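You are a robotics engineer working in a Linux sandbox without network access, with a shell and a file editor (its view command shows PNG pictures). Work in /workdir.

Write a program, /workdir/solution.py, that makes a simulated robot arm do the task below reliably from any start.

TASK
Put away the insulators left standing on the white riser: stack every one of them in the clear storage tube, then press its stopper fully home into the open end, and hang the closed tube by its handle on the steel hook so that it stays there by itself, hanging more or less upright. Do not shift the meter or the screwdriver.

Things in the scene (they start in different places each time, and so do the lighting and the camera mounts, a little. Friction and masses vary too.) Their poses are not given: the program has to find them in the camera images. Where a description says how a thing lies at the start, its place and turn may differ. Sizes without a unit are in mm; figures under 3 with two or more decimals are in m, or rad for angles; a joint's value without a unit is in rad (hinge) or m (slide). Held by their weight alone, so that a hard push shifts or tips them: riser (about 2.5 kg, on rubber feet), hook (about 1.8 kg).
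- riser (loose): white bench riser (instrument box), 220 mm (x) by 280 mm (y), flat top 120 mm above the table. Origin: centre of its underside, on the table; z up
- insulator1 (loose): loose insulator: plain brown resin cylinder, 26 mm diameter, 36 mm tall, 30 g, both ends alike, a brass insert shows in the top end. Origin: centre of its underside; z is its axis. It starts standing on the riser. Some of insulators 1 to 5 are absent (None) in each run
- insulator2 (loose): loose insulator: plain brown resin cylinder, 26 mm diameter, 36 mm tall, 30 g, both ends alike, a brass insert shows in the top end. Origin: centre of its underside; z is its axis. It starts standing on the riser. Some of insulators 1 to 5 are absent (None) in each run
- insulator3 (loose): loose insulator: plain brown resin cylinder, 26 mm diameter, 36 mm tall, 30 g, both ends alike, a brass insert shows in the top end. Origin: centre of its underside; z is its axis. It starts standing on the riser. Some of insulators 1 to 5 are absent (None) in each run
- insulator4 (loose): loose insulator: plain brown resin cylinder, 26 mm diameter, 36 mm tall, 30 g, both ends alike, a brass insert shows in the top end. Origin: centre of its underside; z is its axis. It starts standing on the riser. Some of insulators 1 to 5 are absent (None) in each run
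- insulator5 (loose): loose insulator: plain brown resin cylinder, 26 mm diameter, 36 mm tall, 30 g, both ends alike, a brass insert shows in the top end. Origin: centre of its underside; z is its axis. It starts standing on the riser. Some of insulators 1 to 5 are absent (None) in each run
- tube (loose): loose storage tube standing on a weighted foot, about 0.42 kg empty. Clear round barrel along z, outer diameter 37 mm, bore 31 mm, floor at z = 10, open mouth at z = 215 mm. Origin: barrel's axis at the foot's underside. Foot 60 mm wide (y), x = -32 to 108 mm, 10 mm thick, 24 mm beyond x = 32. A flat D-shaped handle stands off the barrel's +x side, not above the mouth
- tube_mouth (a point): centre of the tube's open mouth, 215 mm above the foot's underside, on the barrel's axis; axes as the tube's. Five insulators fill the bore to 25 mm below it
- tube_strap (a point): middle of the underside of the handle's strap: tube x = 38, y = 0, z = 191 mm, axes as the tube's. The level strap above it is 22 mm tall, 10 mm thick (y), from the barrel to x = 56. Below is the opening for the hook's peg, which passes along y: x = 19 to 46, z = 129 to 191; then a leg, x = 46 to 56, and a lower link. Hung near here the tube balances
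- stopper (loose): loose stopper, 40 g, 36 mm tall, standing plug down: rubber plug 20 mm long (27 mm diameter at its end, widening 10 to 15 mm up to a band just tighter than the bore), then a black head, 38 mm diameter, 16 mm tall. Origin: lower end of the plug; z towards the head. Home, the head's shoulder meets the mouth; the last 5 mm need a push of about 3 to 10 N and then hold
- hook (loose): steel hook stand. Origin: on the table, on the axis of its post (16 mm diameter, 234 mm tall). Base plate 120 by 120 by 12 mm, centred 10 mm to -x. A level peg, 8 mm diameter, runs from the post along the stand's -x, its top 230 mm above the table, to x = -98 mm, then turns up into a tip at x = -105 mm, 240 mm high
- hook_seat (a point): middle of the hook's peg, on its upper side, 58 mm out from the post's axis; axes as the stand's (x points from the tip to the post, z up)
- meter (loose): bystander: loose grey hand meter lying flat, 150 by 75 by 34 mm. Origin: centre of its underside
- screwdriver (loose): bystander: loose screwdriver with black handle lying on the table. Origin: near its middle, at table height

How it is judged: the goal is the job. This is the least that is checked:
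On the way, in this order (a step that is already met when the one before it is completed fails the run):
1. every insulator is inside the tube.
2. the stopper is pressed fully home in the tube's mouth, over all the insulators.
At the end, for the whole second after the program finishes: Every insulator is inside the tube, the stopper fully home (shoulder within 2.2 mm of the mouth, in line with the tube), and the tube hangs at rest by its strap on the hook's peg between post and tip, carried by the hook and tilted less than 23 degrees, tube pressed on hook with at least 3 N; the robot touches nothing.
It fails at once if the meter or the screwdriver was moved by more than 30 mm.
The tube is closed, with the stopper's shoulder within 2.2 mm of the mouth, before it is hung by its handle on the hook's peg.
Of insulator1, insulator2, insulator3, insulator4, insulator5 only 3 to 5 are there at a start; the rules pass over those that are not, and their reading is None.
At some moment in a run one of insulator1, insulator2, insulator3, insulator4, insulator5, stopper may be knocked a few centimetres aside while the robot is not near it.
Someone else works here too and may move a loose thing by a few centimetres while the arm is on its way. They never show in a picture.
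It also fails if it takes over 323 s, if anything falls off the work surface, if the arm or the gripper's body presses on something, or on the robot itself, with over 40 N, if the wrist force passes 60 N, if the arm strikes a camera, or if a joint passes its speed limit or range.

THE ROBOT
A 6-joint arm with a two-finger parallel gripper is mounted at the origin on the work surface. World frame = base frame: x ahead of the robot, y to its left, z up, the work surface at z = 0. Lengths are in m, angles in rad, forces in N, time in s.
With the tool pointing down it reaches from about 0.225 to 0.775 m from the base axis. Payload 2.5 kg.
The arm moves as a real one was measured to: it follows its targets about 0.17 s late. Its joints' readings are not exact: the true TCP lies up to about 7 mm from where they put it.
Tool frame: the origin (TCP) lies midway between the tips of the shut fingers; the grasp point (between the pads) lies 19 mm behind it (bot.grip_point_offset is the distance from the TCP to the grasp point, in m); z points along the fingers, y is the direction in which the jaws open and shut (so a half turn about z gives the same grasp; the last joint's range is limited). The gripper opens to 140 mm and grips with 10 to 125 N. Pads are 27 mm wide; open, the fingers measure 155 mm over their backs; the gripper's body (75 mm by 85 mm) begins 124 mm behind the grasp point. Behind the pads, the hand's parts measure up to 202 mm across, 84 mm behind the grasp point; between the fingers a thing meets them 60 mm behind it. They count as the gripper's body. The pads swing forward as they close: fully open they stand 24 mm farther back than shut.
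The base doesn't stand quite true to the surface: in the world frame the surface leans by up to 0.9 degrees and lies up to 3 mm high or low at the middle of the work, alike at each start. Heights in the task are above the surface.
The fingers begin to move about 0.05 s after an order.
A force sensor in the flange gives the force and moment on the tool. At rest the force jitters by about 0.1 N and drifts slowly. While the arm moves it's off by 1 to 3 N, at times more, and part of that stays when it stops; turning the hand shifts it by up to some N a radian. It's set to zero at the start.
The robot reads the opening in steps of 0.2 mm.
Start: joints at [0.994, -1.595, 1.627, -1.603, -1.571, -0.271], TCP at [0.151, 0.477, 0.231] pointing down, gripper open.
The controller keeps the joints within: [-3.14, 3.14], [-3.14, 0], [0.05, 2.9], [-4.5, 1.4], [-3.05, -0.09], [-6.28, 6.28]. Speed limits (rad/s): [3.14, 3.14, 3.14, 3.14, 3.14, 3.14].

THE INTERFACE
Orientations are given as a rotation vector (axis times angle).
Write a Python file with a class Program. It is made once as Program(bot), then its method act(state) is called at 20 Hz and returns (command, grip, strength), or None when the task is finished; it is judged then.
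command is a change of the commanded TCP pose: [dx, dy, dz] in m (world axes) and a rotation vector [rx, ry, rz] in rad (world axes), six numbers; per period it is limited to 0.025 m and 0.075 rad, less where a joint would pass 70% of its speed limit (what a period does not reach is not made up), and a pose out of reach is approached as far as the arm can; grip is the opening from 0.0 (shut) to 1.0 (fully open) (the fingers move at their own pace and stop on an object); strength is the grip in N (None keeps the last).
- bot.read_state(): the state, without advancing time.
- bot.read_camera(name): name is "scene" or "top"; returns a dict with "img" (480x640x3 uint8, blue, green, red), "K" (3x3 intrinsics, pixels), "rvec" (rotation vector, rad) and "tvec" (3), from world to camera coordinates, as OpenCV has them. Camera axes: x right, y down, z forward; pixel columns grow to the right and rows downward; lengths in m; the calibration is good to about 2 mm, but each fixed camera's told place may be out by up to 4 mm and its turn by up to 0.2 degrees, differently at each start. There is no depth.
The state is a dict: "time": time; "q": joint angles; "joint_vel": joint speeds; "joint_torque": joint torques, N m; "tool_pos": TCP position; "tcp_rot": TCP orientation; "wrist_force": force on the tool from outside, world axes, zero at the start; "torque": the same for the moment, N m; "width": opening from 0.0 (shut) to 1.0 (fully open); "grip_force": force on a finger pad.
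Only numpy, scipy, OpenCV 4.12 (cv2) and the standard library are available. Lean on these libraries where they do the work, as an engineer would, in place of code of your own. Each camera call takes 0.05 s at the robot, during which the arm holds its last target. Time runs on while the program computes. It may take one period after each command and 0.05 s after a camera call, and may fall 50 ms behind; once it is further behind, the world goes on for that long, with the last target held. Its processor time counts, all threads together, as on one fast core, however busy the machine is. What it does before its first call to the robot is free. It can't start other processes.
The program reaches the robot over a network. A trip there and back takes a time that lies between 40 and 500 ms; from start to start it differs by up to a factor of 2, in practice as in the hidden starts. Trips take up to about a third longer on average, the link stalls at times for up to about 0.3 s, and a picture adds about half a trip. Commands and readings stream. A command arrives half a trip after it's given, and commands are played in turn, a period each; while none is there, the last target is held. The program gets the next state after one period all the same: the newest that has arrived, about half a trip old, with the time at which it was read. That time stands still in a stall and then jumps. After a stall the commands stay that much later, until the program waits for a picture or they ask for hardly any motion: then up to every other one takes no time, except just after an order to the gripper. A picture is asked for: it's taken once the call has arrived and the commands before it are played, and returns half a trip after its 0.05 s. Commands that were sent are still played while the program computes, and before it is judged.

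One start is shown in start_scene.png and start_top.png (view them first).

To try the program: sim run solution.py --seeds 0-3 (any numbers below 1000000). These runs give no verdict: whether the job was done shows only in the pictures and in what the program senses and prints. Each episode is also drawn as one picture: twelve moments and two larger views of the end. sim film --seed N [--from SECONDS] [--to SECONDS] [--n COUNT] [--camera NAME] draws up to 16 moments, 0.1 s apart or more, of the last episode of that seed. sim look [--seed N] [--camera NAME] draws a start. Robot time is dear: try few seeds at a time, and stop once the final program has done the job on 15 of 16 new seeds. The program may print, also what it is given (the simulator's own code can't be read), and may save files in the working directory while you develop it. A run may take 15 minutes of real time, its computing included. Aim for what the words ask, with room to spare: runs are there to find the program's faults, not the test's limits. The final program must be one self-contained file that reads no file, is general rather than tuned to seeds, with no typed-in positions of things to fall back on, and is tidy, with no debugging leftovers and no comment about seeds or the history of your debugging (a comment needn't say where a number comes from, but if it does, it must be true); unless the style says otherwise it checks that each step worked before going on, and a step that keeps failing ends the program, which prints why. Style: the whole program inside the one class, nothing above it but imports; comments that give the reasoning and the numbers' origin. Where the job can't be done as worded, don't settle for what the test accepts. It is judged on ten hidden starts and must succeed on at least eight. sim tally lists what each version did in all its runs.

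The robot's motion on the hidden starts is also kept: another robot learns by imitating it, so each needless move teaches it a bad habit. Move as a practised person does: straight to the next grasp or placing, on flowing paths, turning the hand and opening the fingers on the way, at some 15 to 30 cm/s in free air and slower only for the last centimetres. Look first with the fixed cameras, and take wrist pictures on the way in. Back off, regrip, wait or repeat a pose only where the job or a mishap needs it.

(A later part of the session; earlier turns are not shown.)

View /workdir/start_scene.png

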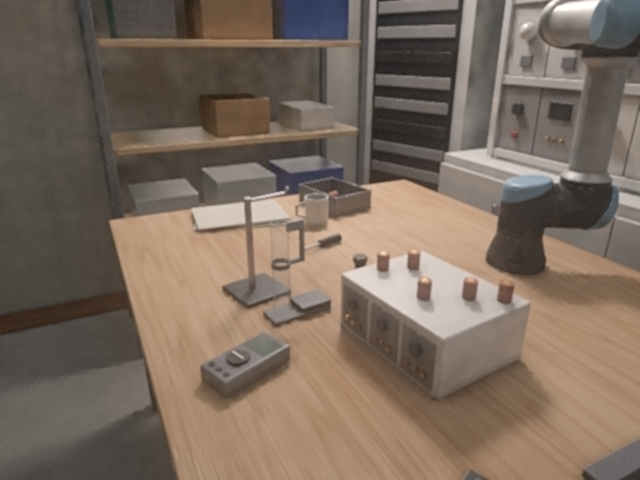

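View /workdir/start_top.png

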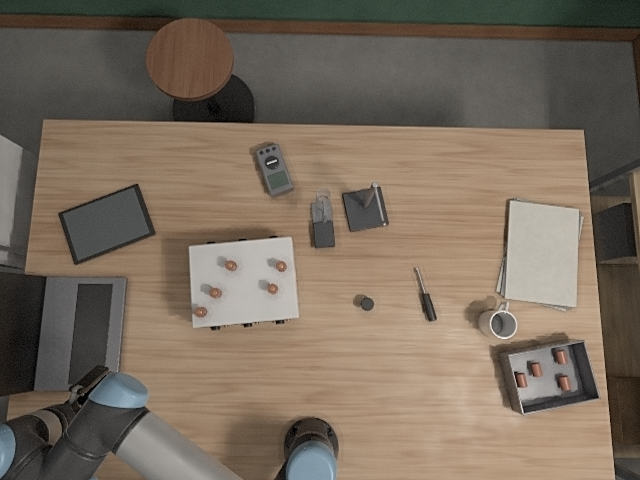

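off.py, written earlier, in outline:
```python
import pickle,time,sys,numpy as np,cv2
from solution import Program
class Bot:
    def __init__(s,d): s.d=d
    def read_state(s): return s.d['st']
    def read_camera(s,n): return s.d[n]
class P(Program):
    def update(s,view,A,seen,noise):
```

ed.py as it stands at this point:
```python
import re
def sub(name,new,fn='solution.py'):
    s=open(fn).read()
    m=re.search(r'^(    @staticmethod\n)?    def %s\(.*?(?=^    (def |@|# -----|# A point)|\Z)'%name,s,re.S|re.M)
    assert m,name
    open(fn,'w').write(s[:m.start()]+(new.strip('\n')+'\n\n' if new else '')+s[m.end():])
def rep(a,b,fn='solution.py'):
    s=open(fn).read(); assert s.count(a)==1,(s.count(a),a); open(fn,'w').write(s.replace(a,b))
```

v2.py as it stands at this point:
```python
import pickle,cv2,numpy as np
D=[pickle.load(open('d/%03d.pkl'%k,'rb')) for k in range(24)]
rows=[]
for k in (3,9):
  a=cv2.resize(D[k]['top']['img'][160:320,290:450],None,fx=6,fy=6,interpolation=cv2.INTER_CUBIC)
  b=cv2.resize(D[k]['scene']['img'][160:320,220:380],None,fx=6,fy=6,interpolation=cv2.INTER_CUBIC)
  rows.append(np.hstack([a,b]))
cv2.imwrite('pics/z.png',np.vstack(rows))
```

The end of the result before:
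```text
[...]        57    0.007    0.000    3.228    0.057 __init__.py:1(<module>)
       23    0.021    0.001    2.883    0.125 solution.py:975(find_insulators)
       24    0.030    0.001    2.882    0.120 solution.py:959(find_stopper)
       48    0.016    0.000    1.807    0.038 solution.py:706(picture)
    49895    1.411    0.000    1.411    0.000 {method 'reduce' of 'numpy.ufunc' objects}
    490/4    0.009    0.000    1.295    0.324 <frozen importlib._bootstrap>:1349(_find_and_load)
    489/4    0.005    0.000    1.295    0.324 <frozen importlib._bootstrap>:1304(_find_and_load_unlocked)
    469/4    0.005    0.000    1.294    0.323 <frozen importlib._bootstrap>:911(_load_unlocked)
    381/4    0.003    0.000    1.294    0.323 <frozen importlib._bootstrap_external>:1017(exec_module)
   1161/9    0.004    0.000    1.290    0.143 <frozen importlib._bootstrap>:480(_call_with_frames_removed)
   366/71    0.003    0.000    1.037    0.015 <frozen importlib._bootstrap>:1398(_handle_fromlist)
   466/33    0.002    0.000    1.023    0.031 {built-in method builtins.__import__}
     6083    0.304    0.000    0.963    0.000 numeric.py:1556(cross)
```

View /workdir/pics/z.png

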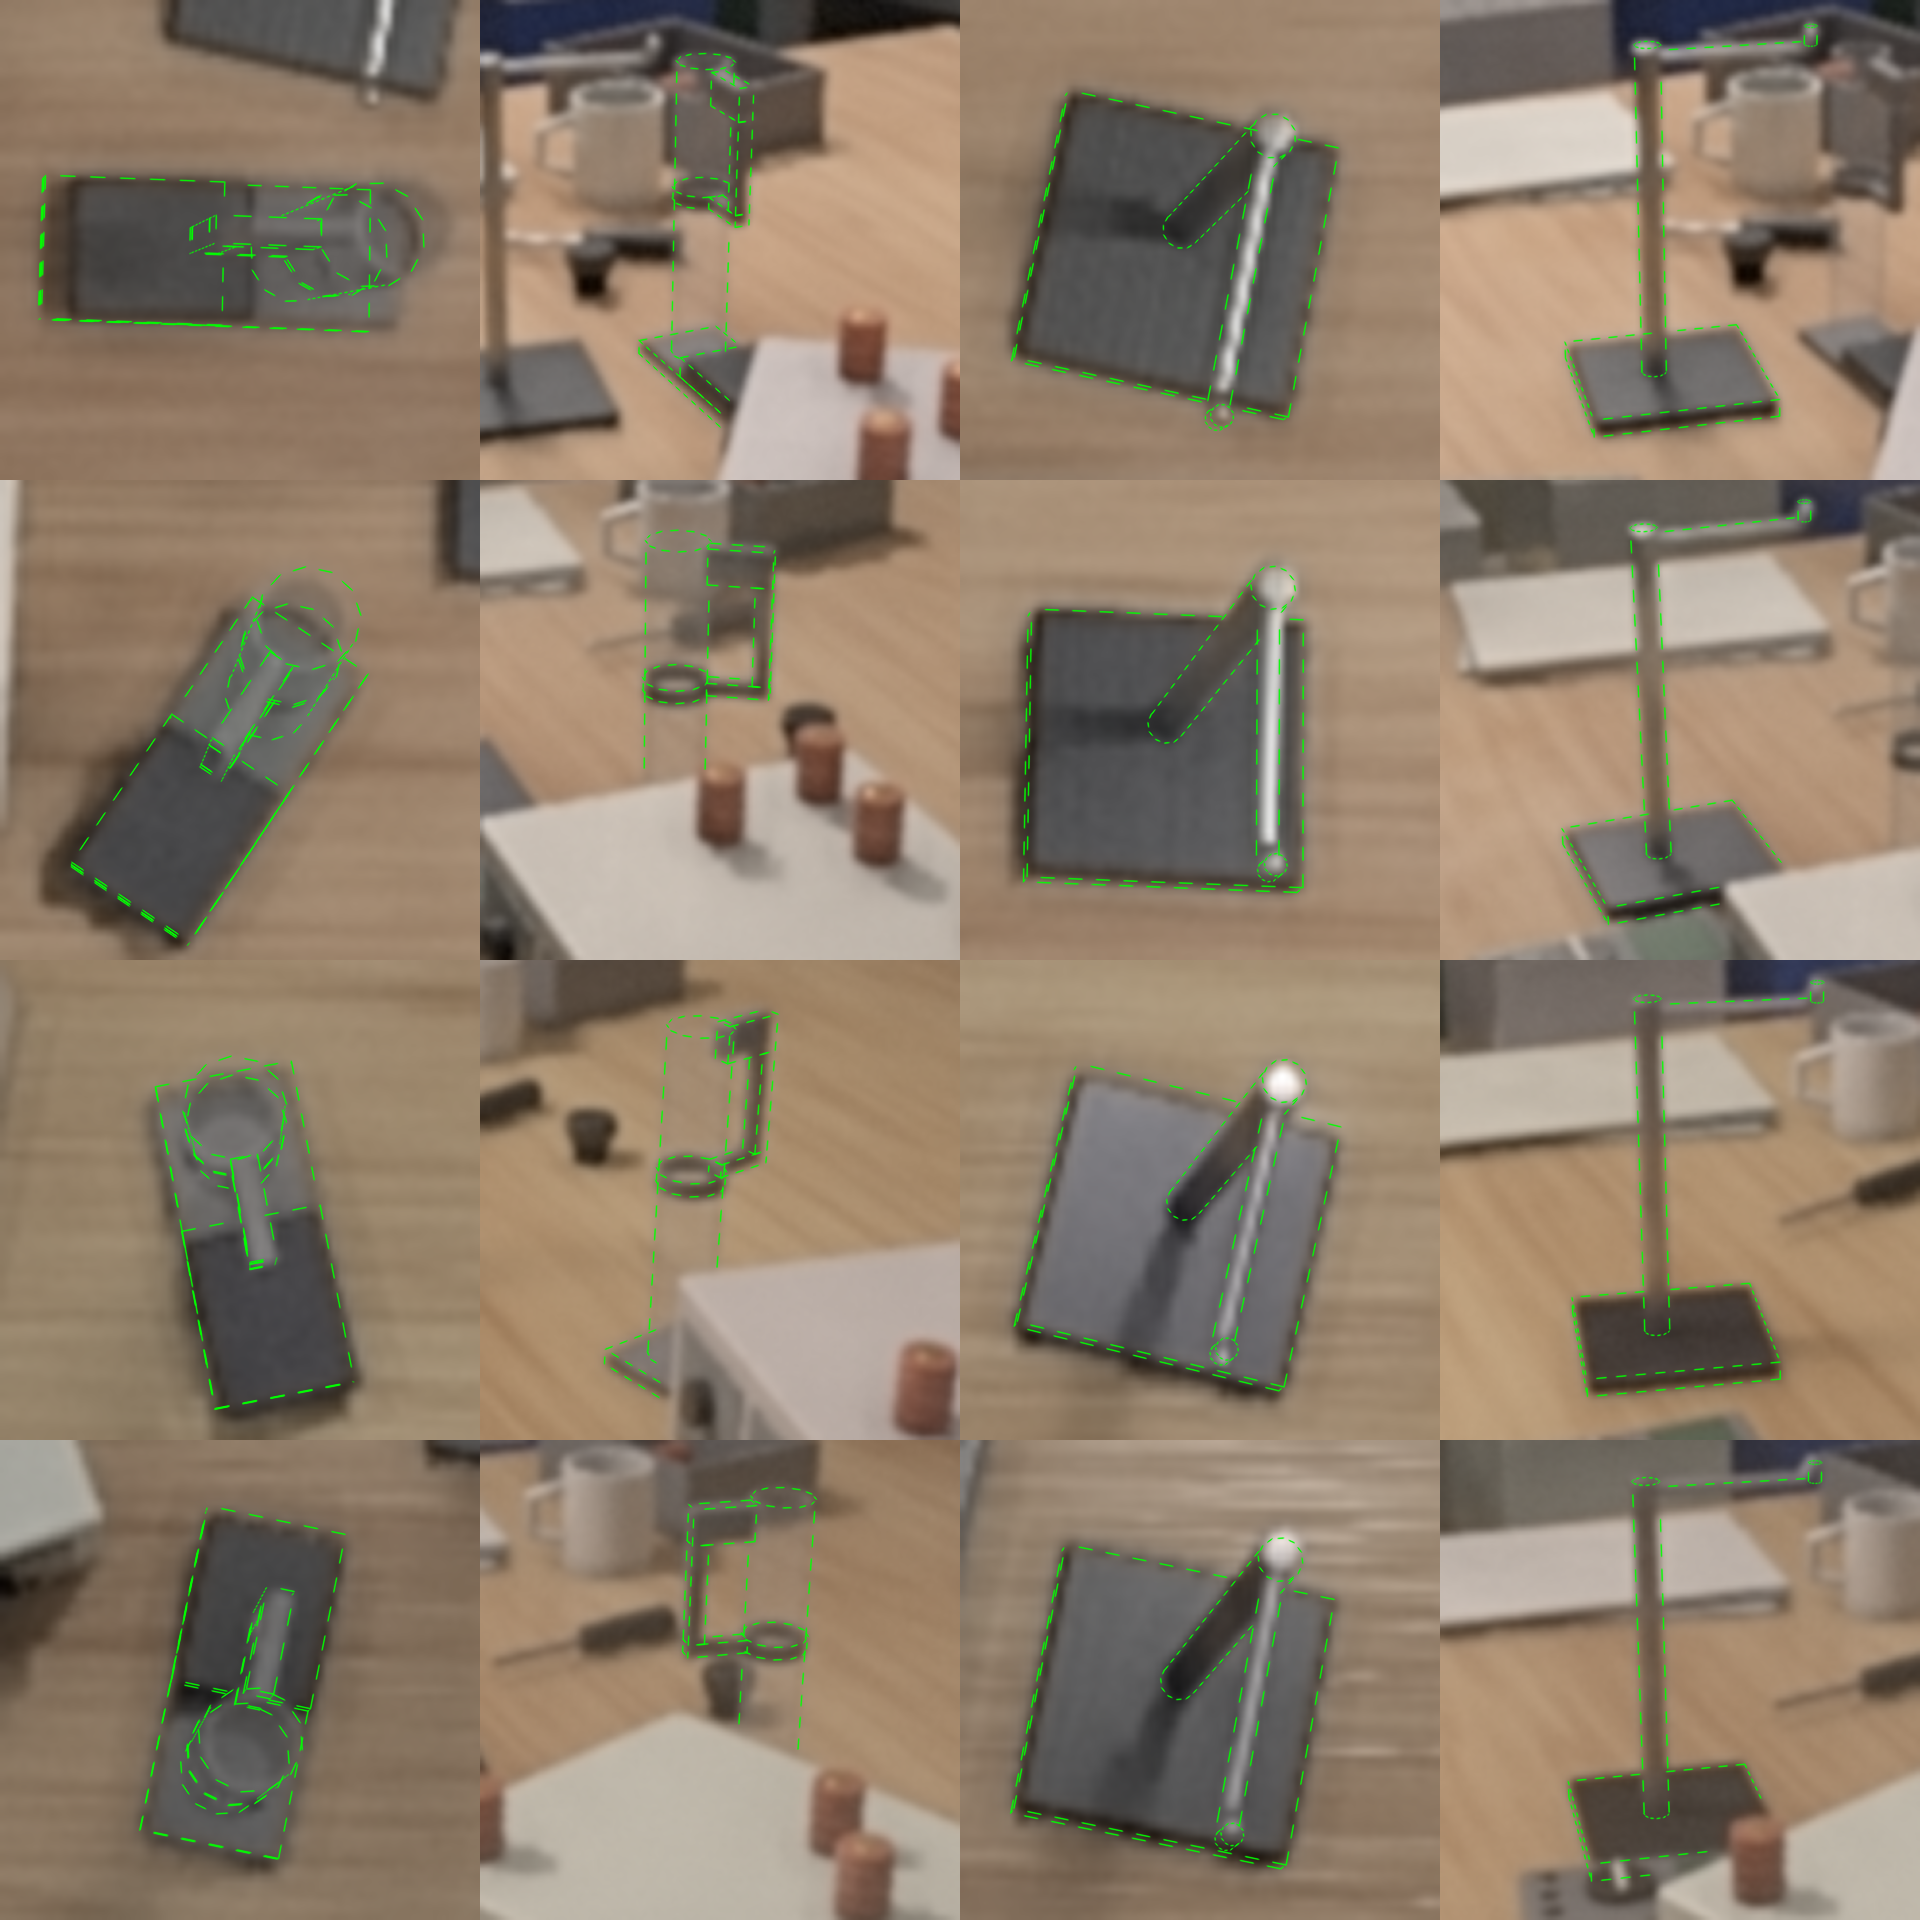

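```bash
cd /workdir; cat > tune.py <<'E'
from off import *
import itertools
from scipy.ndimage import gaussian_filter1d
from multiprocessing import Pool
O=pickle.load(open('O.pkl','rb'))
STOP={7:None}
class T(P):
    o={}
    def picture(s,name):
        v=super().picture(name); b=s.o['b'+name[0]]
        im=cv2.GaussianBlur(s.bot.d[name]['img'].astype(np.float32),(0,0),b)
        if s.o['log']: im=100*np.log(im+s.o['log'])
        if s.o['chroma']!=1:
            m=im.mean(-1,keepdims=True); im=m+(im-m)*np.float32(s.o['chroma'])
        v.gradient=[cv2.Scharr(im,-1,*o,scale=1/32) for o in((1,0),(0,1))]; return v
    def wires(s,rows,eye):
        lines,pieces=[],[]
        for x0,x1,y0,y1,z0,z1,radius,_ in rows:
            if radius==0:
                corners=np.array(list(itertools.product((x0,x1),(y0,y1),(z0,z1))))
                for i in range(8):
                  for ax,bit in enumerate((4,2,1)):
                    if i&bit: continue
                    f=[((eye-corners[i])[a]*(1 if i&(4,2,1)[a] else -1)/np.linalg.norm(eye)*(corners[7]-corners[0])[3-a-ax]) for a in range(3) if a!=ax]
                    if max(f)>0 and (min(f)<0 or min(f)>s.o['crease']): lines.append(corners[[i,i|bit]])
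            elif x0<x1:
                axis=np.array([[x0,y0,z0+radius],[x1,y1,z0+radius]]); out=np.cross(axis[1]-axis[0],eye-axis[0])
                lines+=[axis+side*radius*out/np.linalg.norm(out) for side in(-1,1)]
            else:
                angles=np.arctan2(eye[1],eye[0])+np.linspace(-.5,1.5,13)*np.pi
                ring=radius*np.c_[np.cos(angles),np.sin(angles),0*angles]
                lines+=[ring[i]+[[x0,y0,z0],[x0,y0,z1]] for i in(0,6)]
                chords=np.stack([ring[:-1],ring[1:]],1)*1.025
                pieces+=[(chords if s.o['rim'] or not _ else chords[6:])+[x0,y0,z1],chords[:6]+[x0,y0,z0]]
        for a,b in lines:
            count=int(np.clip(round(np.linalg.norm(b-a)/s.o['seg']),1,14)); points=a+(b-a)*(np.arange(count+1)/count)[:,None]
            pieces.append(np.stack([points[:-1],points[1:]],1))
        pieces=np.concatenate(pieces)
        return pieces[~s.blocked(pieces.mean(1),eye,rows,-.0003)]
    def contrast(s,view,ends,offsets=(0,)):
        if not s.o['nms'] or len(offsets)==1: return super().contrast(view,ends,offsets)
        n=int((offsets[-1]+1.5)/.25); g=np.arange(-n,n+1)*.25
        r,nn=super().contrast(view,ends,g)
        a,b,c=r[:,:-2],r[:,1:-1],r[:,2:]; i,j=np.nonzero((b>a)&(b>=c)&(b>.05))
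        a,b,c=a[i,j],b[i,j],c[i,j]; at=g[j+1]+.125*(a-c)/(a-2*b+c)
        out=np.zeros((len(ends),len(offsets)),np.float32)
        np.maximum.at(out,i,b[:,None]**s.o['pw']/(1+((np.array(offsets)-at[:,None])/s.o['nms'])**2))
        return out,nn
def one(a):
    k,o=a; d=pickle.load(open('d/%03d.pkl'%k,'rb')); T.o=o; p=T(Bot(d)); p.inn=[]
    top,scene=V=p.picture('top'),p.picture('scene'); G=O[k]; res={}
    def reg(t,g,h):
        g=np.r_[p.lean.T@(g[:3]-p.origin),g[3]]; g=p.on_level(top,g,h)
        for _ in range(2):
            pose=np.r_[p.apparent(top,p.fixed(g[:3]))@p.x,g[3]]
            pose=p.fit(top,p.visible(top,p.shapes[t.kind],pose,t)[0],pose,.004,.05 if t.kind in('tube','hook','riser') else 0)[0]; g=p.on_level(top,pose,h)
        p.x[t.slot],t.yaw=g[:3],g[3]; p.loosen(t,[.02,.02,.0004]); p.update(top,p.point(t),pose[:3],.0012 if t.kind=='riser' else .0007)
    def sc(t):
        n=len(p.inn); p.measure(t,scene) if t.kind=='riser' else p.sight(scene,p.shapes[t.kind],p.point(t),t.yaw,.0007,t)
        if len(p.inn)>n: res.setdefault(t.kind,[]).append(p.inn[-1])
    p.riser.seen={'x':1}; reg(p.riser,G['riser'],0); sc(p.riser)
    for i,g in enumerate(G['ins']): t=p.new_thing('insulator',4+i); reg(t,g,.12); p.insulators.append(t)
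    for t in p.insulators: sc(t)
    reg(p.hook,G['hook'],0); reg(p.tube,G['tube'],0); 
    if k in ST: reg(p.stopper,ST[k],0)
    sc(p.tube); sc(p.hook)
    if k in ST: sc(p.stopper)
    for t in p.tube,p.hook:
        pose=np.r_[p.apparent(scene,p.point(t))@p.x,t.yaw]; q=p.fit(scene,p.visible(scene,p.shapes[t.kind],pose,t)[0],pose,.003,.07)[0]
        res['y'+t.kind]=[np.degrees(q[3]-t.yaw)*np.ones(1)]
    res['insulator']=res['insulator'][1:]; del res['riser']
    return res
import os
if not os.path.exists('ST.pkl'):
    ST={}
    for k in range(24):
        p=P(Bot(pickle.load(open('d/%03d.pkl'%k,'rb')))); p.inn=[]
        try: p.survey(); q=p.stopper.seen['top'][1]; ST[k]=np.r_[p.lean@q[:3]+p.origin,0]
        except p.Failed: pass
    pickle.dump(ST,open('ST.pkl','wb'))
ST=pickle.load(open('ST.pkl','rb'))
base=dict(bt=.6,bs=.6,crease=0,rim=1,seg=.012,nms=0,pw=1,chroma=1,log=0)
if __name__=='__main__':
  np.set_printoptions(precision=2)
  with Pool(4) as pool:
    for ch in eval(sys.argv[1]):
        R=pool.map(one,[(k,{**base,**ch}) for k in range(24)]); s=''
        for n in('insulator','tube','hook','stopper','ytube','yhook'):
            a=np.array([v for r in R for v in r.get(n,[])]); s+=' %s m%s s%s'%(n[:4],a.mean(0),a.std(0))
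        print(ch,'\n   ',s,flush=True)
E
OMP_NUM_THREADS=1 python3 tune.py "[{},dict(bt=1),dict(bt=.3,bs=.3),dict(crease=.005),dict(crease=1),dict(crease=.005,rim=0),dict(nms=.5),dict(nms=.5,crease=.005,rim=0),dict(nms=.8,crease=.005,rim=0,seg=.02),dict(chroma=3),dict(log=30),dict(log=30,chroma=3),dict(log=30,chroma=3,nms=.7,crease=.005,rim=0)]"
```

```text
{} 
     insu m[ 0.12 -0.31] s[0.87 0.71] tube m[0.11 0.53] s[2.28 1.07] hook m[-1.68  0.35] s[1.72 1.82] stop m[ 0.34 -0.77] s[1.45 1.59] ytub m[0.8] s[2.24] yhoo m[0.22] s[1.48]
{'bt': 1} 
     insu m[ 0.1  -0.34] s[0.98 0.79] tube m[0.09 0.46] s[2.39 1.13] hook m[-1.46 -0.  ] s[1.91 1.77] stop m[ 0.61 -0.63] s[1.41 1.73] ytub m[1.05] s[2.59] yhoo m[-0.12] s[1.91]
{'bt': 0.3, 'bs': 0.3} 
     insu m[ 0.05 -0.42] s[0.74 0.71] tube m[0.34 0.65] s[2.01 0.78] hook m[-1.65  0.63] s[1.3  1.82] stop m[ 0.22 -0.94] s[0.92 1.66] ytub m[0.96] s[2.32] yhoo m[-0.24] s[1.54]
{'crease': 0.005} 
     insu m[ 0.15 -0.31] s[0.87 0.71] tube m[0.94 0.35] s[1.74 1.06] hook m[-0.81  0.09] s[1.13 1.76] stop m[-0.5  -0.79] s[1.52 1.66] ytub m[0.71] s[2.35] yhoo m[-0.22] s[1.68]
{'crease': 1} 
     insu m[ 0.17 -0.16] s[0.9  0.69] tube m[0.85 0.43] s[1.75 1.12] hook m[-0.77 -0.12] s[1.03 1.48] stop m[-0.41 -1.03] s[1.46 1.48] ytub m[0.61] s[2.68] yhoo m[0.31] s[1.34]
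{'crease': 0.005, 'rim': 0} 
     insu m[ 0.09 -0.35] s[0.5  0.72] tube m[0.93 0.58] s[1.75 0.95] hook m[-1.    0.42] s[1.27 1.69] stop m[ 0.4  -0.93] s[1.38 1.78] ytub m[0.85] s[2.53] yhoo m[-0.18] s[1.82]
{'nms': 0.5} 
     insu m[ 0.1  -0.47] s[0.92 1.1 ] tube m[0.43 1.32] s[2.03 0.88] hook m[-1.21  0.21] s[1.86 2.16] stop m[0.39 0.04] s[1.07 1.92] ytub m[1.58] s[3.04] yhoo m[0.14] s[1.1]
{'nms': 0.5, 'crease': 0.005, 'rim': 0} 
     insu m[ 0.14 -0.41] s[0.91 1.11] tube m[0.78 1.42] s[1.94 0.85] hook m[-0.88  0.34] s[1.85 2.08] stop m[ 0.59 -0.32] s[1.47 2.04] ytub m[2.18] s[3.06] yhoo m[0.21] s[1.24]
{'nms': 0.8, 'crease': 0.005, 'rim': 0, 'seg': 0.02} 
     insu m[ 0.11 -0.36] s[0.74 1.07] tube m[0.83 1.38] s[1.71 0.79] hook m[-1.02  0.15] s[1.63 2.05] stop m[ 0.35 -0.24] s[1.49 1.96] ytub m[2.14] s[2.69] yhoo m[-0.13] s[1.61]
{'chroma': 3} 
     insu m[ 0.06 -0.39] s[0.69 0.69] tube m[0.35 0.68] s[1.76 0.93] hook m[-1.36  0.39] s[1.55 1.74] stop m[ 0.22 -0.73] s[1.16 1.8 ] ytub m[0.89] s[2.33] yhoo m[0.52] s[1.61]
{'log': 30} 
     insu m[ 0.12 -0.36] s[0.81 0.83] tube m[0.58 0.56] s[2.1  0.95] hook m[-1.91  0.06] s[1.34 1.99] stop m[ 0.24 -0.73] s[1.4  1.86] ytub m[1.25] s[2.26] yhoo m[0.41] s[1.49]
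{'log': 30, 'chroma': 3} 
     insu m[ 0.06 -0.34] s[0.67 0.89] tube m[0.34 0.82] s[1.87 1.02] hook m[-1.08  0.49] s[1.97 1.88] stop m[ 0.18 -0.82] s[1.34 1.85] ytub m[1.06] s[2.15] yhoo m[0.39] s[1.72]
{'log': 30, 'chroma': 3, 'nms': 0.7, 'crease': 0.005, 'rim': 0} 
     insu m[ 0.16 -0.36] s[1.47 1.44] tube m[1.01 2.13] s[2.32 1.08] hook m[-0.52  0.6 ] s[1.55 2.49] stop m[-0.13 -0.45] s[1.83 2.5 ] ytub m[1.76] s[2.97] yhoo m[-0.07] s[1.58]
```

```bash
cd /workdir; cat > v6.py <<'E'
from off import *
O=pickle.load(open('O.pkl','rb')); rows=[]
for k in (12,22,0,19):
    d=pickle.load(open('d/%03d.pkl'%k,'rb')); p=P(Bot(d)); v=p.picture('top'); t=O[k]['tube']
    x,y=p.project(v,(t[:3]+p.rz(t[3])@[.03,0,.05])[None])[0].astype(int)
    im=d['top']['img'][y-34:y+34,x-34:x+34].astype(np.float32); w=np.median(d['top']['img'][y-70:y+70,x-70:x+70].reshape(-1,3),0)
    Y=im@np.float32([.114,.587,.299]); ch=im-Y[...,None]; im2=ch+cv2.GaussianBlur(Y,(0,0),1.2)[...,None]
    f=lambda a:np.repeat(a[...,None],3,2)
    row=[im*1.4,f((im[...,2]-im[...,0])*4+40),f((im[...,0]-im[...,2]*w[0]/w[2])*4+60),f((im2[...,0]-im2[...,2]*w[0]/w[2])*4+60)]
    rows.append(np.hstack([cv2.resize(a.clip(0,255).astype(np.uint8),None,fx=7,fy=7,interpolation=cv2.INTER_NEAREST) for a in row]))
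cv2.imwrite('pics/z.png',np.vstack(rows))
E
python3 v6.py
```

View /workdir/pics/z.png

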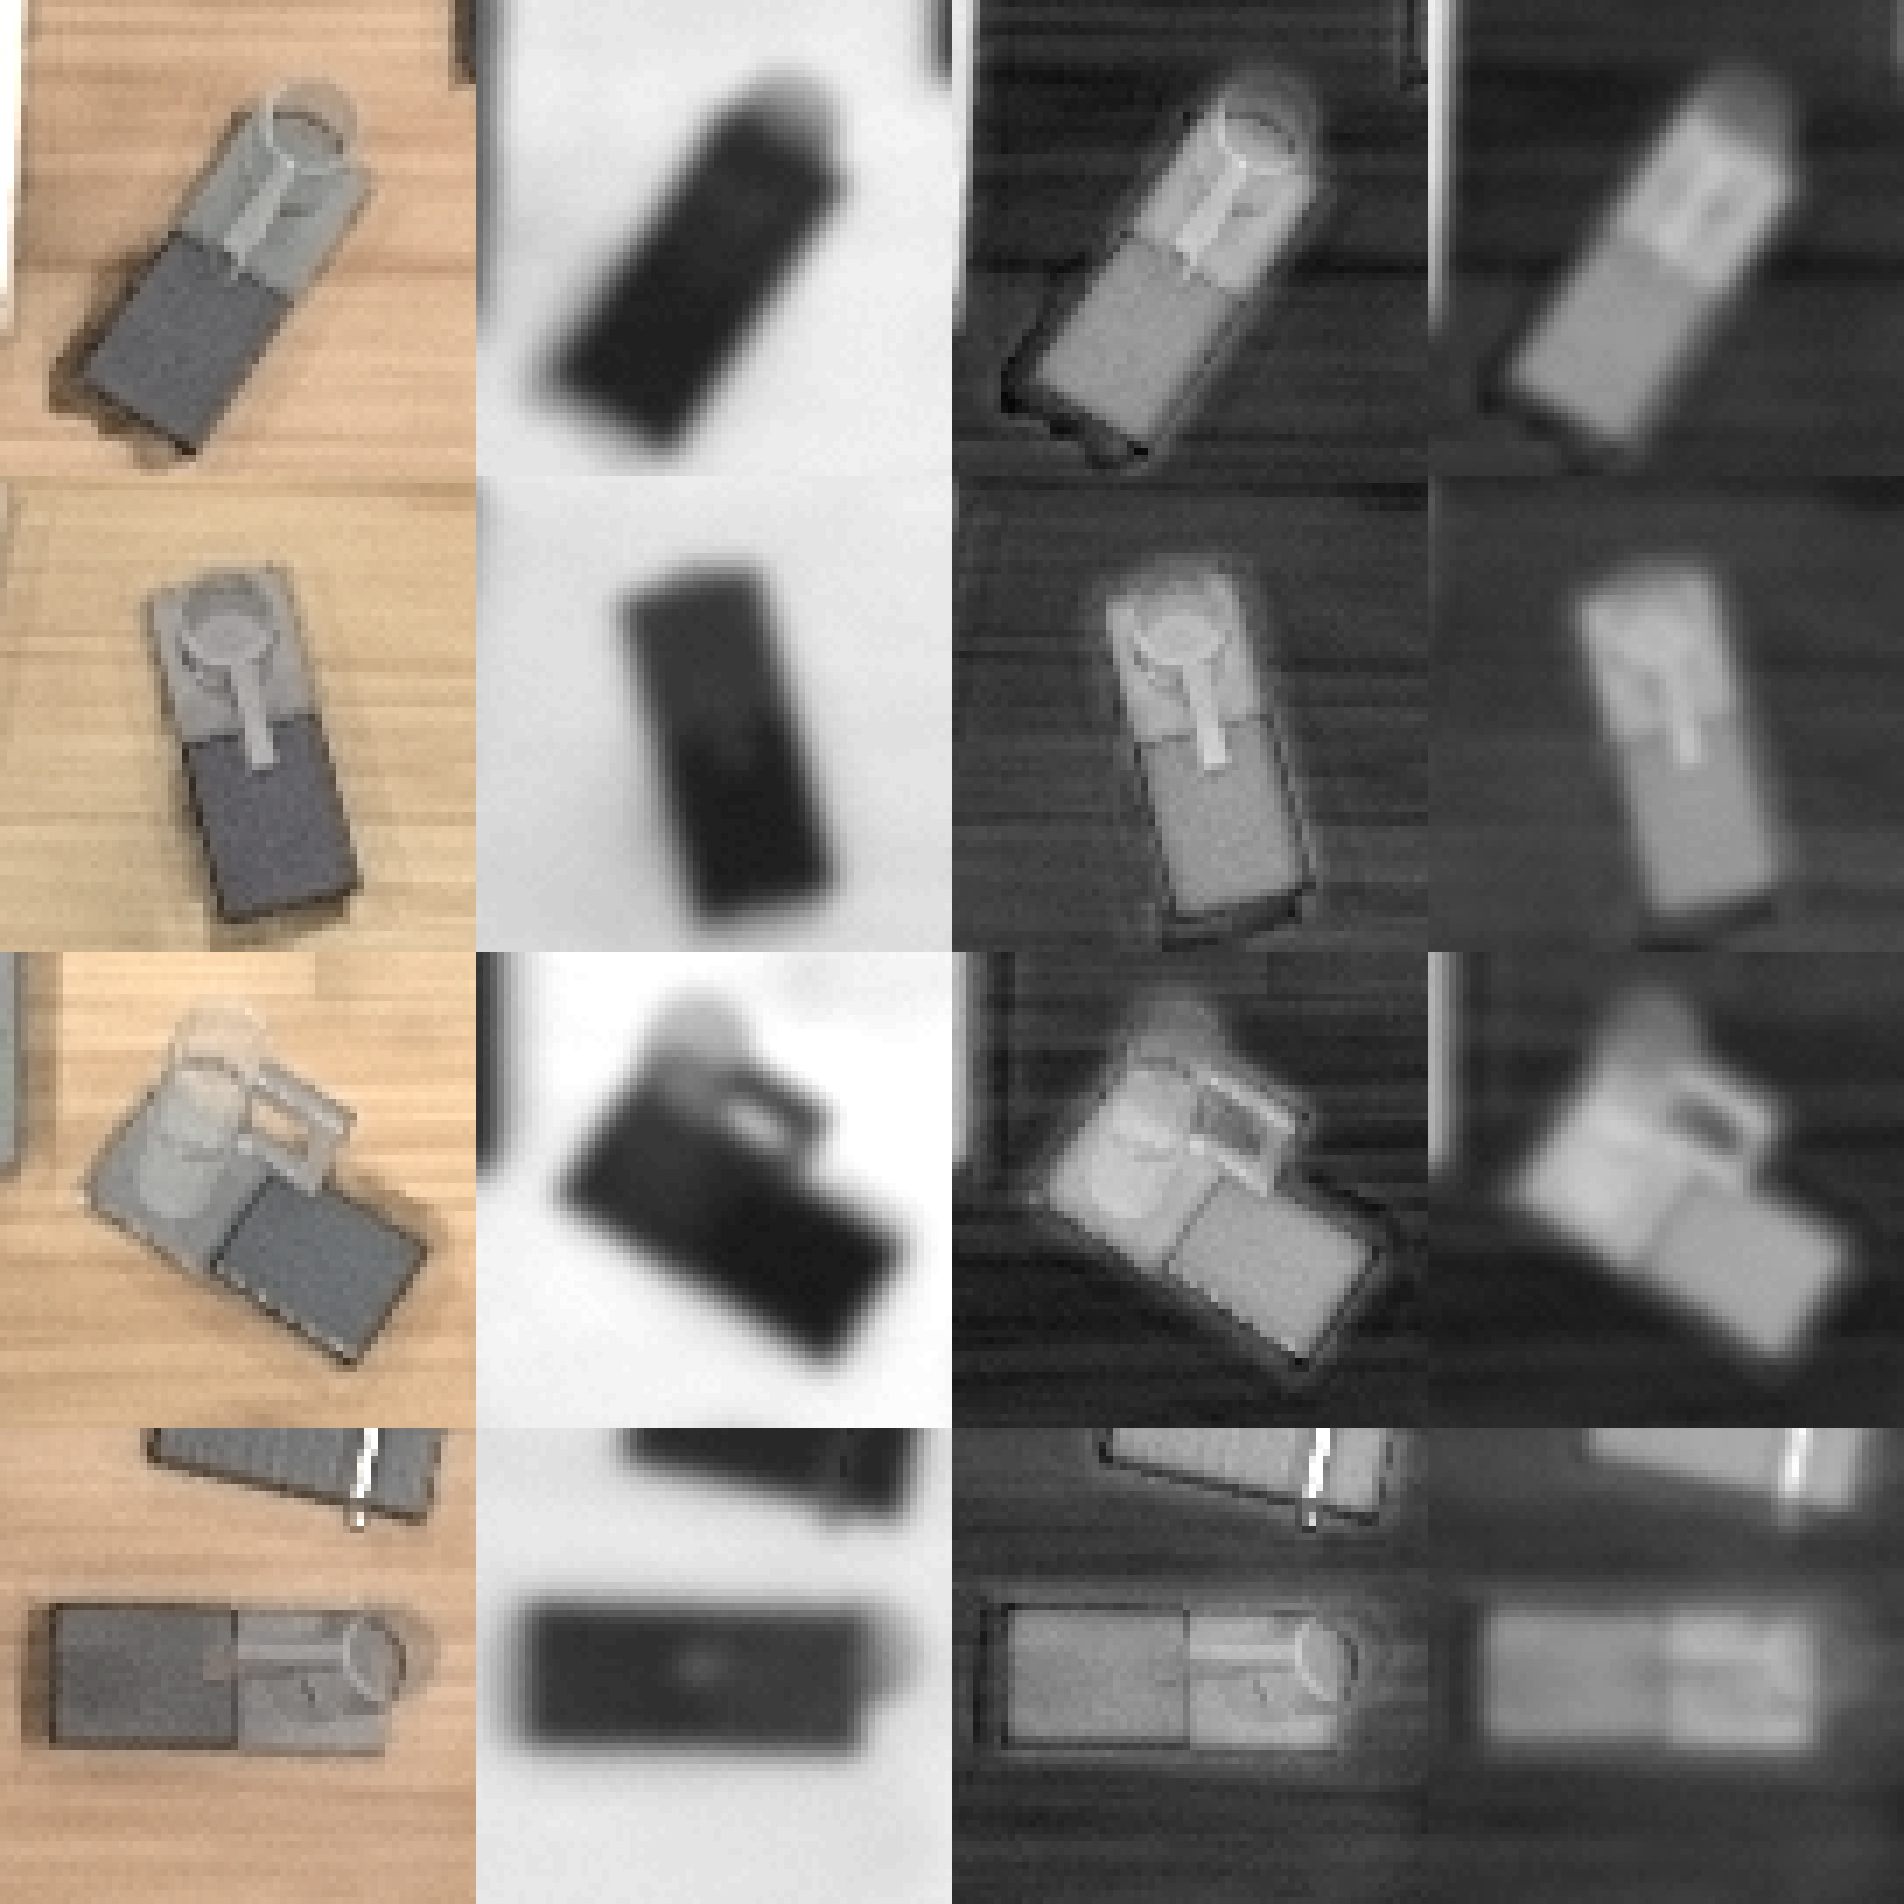

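```bash
cd /workdir; cat > e2.py <<'E'
from ed import *
rep("def one(a):",'''    def shade(s,view,rows,pose,turn):
        o=s.o; im=s.bot.d[view.name]['img'].astype(np.float32)
        tint=im[...,2]-im[...,0]-o['k']*cv2.GaussianBlur(im@np.float32([.114,.587,.299]),(0,0),o['sg'])
        a=np.arange(16)*np.pi/8; pts=[]
        for x0,x1,y0,y1,z0,z1,r,op in rows:
            pts.append(np.array([(x+r*np.cos(t),y+r*np.sin(t),z) for x in{x0,x1} for y in{y0,y1} for z in(z0,z1) for t in(a if r else [0])]))
        allp=s.project(view,np.vstack(pts)@s.rz(pose[3]).T+pose[:3]); lo=allp.min(0).astype(int)-7; hi=allp.max(0).astype(int)+8; size=hi-lo
        T=tint[lo[1]:hi[1],lo[0]:hi[0]].ravel()
        def render(pose):
            L=np.zeros((size[1]*4,size[0]*4),np.uint8); out=[]; clear=L.copy()
            for i,(p,row) in enumerate(zip(pts,rows)):
                uv=(s.project(view,p@s.rz(pose[3]).T+pose[:3])-lo+.5)*4-.5
                h=cv2.convexHull(np.round(uv*16).astype(np.int32))
                if row[7]: cv2.fillConvexPoly(L,h,min(i+1,3),8,4)
                elif not clear.any(): cv2.fillConvexPoly(clear,h,1,8,4)
            M=[L==1,L==2,L==3,(clear>0)&(L==0)]
            return np.stack([cv2.GaussianBlur(cv2.resize(m.astype(np.float32),tuple(size),interpolation=cv2.INTER_AREA),(0,0),o['sg']).ravel() for m in M],1)
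        axes=np.c_[s.across(view,pose[:3]),[0,0]]*.001
        if turn: axes=np.vstack([axes,[0,0,0,.02]])
        yy,xx=np.mgrid[:size[1],:size[0]]; bg=np.c_[np.ones(xx.size),xx.ravel()/50,yy.ravel()/50]
        w=None
        for it in range(5):
            M=render(pose); B=np.c_[M,bg]; near=(M.sum(1)>o['near'])*1.
            if w is None: w=near
            c=np.linalg.lstsq(B*w[:,None],T*w,rcond=None)[0]; r=T-B@c; w=near/np.sqrt(1+(r/o['hub'])**2)
            J=np.stack([(render(pose+a)-render(pose-a))@c[:4]/2 for a in axes],1)
            d=np.linalg.lstsq(np.c_[J,B]*w[:,None],r*w,rcond=None)[0][:len(axes)]; pose=pose+d@axes
        s.rms.append(np.median(np.abs(r[near>0])))
        return pose
def one(a):''','tune.py')
rep("        p.x[t.slot],t.yaw","        if t.kind in o['sh']: pose=p.shade(top,p.shapes[t.kind],pose,t.kind in('tube','hook')); g=p.on_level(top,pose,h)\n        p.x[t.slot],t.yaw",'tune.py')
rep("p.inn=[]\n    top","p.inn=[]; p.rms=[]\n    top",'tune.py')
rep("del res['riser']","del res['riser']; res['rms']=[[np.mean(p.rms or [0])]]",'tune.py')
rep("'yhook'):","'yhook','rms'):",'tune.py')
rep("base=dict(bt=.6,bs=.6,crease=0,rim=1,seg=.012,nms=0,pw=1,chroma=1,log=0)","base=dict(bt=.3,bs=.3,crease=.005,rim=0,seg=.012,nms=0,pw=1,chroma=3,log=0,sh=('tube','hook'),k=.17,sg=1.5,near=.01,hub=2)",'tune.py')
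E
python3 e2.py; OMP_NUM_THREADS=1 python3 tune.py "[dict(sh=()),{},dict(k=.1),dict(k=.25),dict(sg=1.2),dict(sg=1.8),dict(sh=('tube','hook','stopper','insulator')),dict(chroma=1),dict(chroma=5),dict(crease=0),dict(crease=1)]"
```

```text
{'sh': ()} 
     insu m[ 0.02 -0.4 ] s[0.49 0.73] tube m[0.74 0.74] s[1.61 0.95] hook m[-0.8  0.5] s[1.24 1.63] stop m[ 0.62 -1.17] s[1.07 1.75] ytub m[1.1] s[2.18] yhoo m[-0.29] s[1.71] rms m[0.] s[0.]
{} 
     insu m[ 0.02 -0.4 ] s[0.49 0.73] tube m[0.84 0.88] s[1.18 0.89] hook m[0.17 0.67] s[0.91 1.81] stop m[ 0.14 -1.38] s[1.21 1.74] ytub m[1.07] s[1.96] yhoo m[0.08] s[1.6] rms m[1.38] s[0.21]
{'k': 0.1} 
     insu m[ 0.02 -0.4 ] s[0.49 0.73] tube m[0.59 0.93] s[1.23 0.88] hook m[0.03 0.84] s[0.89 1.82] stop m[ 0.31 -1.32] s[1.18 1.73] ytub m[1.09] s[1.97] yhoo m[-0.07] s[1.63] rms m[1.29] s[0.18]
{'k': 0.25} 
     insu m[ 0.02 -0.4 ] s[0.49 0.73] tube m[1.07 0.87] s[1.22 0.86] hook m[0.44 0.65] s[1.09 1.84] stop m[-0.15 -1.4 ] s[1.23 1.68] ytub m[0.99] s[1.76] yhoo m[0.12] s[1.66] rms m[1.5] s[0.25]
{'sg': 1.2} 
     insu m[ 0.02 -0.4 ] s[0.49 0.73] tube m[0.99 0.84] s[1.21 0.89] hook m[-0.07  0.61] s[1.02 1.79] stop m[ 0.15 -1.34] s[1.19 1.69] ytub m[1.01] s[1.93] yhoo m[-0.02] s[1.59] rms m[1.58] s[0.2]
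{'sg': 1.8} 
     insu m[ 0.02 -0.4 ] s[0.49 0.73] tube m[0.62 0.92] s[1.21 0.88] hook m[0.34 0.72] s[0.9  1.84] stop m[ 0.15 -1.42] s[1.16 1.65] ytub m[0.91] s[1.89] yhoo m[0.03] s[1.62] rms m[1.17] s[0.23]
{'sh': ('tube', 'hook', 'stopper', 'insulator')} 
     insu m[-0.05 -0.45] s[0.48 0.76] tube m[0.69 1.09] s[1.16 0.93] hook m[-0.02  0.77] s[0.84 1.83] stop m[ 1.52 -0.63] s[0.98 1.75] ytub m[1.01] s[1.99] yhoo m[0.07] s[1.62] rms m[1.37] s[0.2]
{'chroma': 1} 
     insu m[ 0.03 -0.41] s[0.5  0.72] tube m[0.86 0.79] s[1.44 0.88] hook m[0.16 0.53] s[0.82 1.84] stop m[ 0.07 -1.29] s[1.25 1.56] ytub m[1.15] s[2.22] yhoo m[0.32] s[1.55] rms m[1.38] s[0.2]
{'chroma': 5} 
     insu m[-0.03 -0.4 ] s[0.46 0.76] tube m[0.85 0.98] s[1.17 0.87] hook m[0.07 0.71] s[0.92 1.88] stop m[ 0.09 -1.55] s[1.07 1.71] ytub m[1.06] s[1.88] yhoo m[0.16] s[2.08] rms m[1.38] s[0.21]
{'crease': 0} 
     insu m[-0.02 -0.39] s[0.47 0.72] tube m[0.83 0.9 ] s[1.27 0.9 ] hook m[-0.24  0.85] s[0.97 1.87] stop m[ 0.26 -1.45] s[1.18 1.75] ytub m[0.98] s[2.] yhoo m[0.33] s[1.75] rms m[1.39] s[0.23]
{'crease': 1} 
     insu m[ 0.05 -0.31] s[0.51 0.73] tube m[0.77 0.96] s[1.27 1.01] hook m[ 0.07 -0.36] s[0.91 1.24] stop m[ 0.15 -1.29] s[1.11 1.45] ytub m[0.62] s[1.81] yhoo m[0.87] s[1.3] rms m[1.38] s[0.21]
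```

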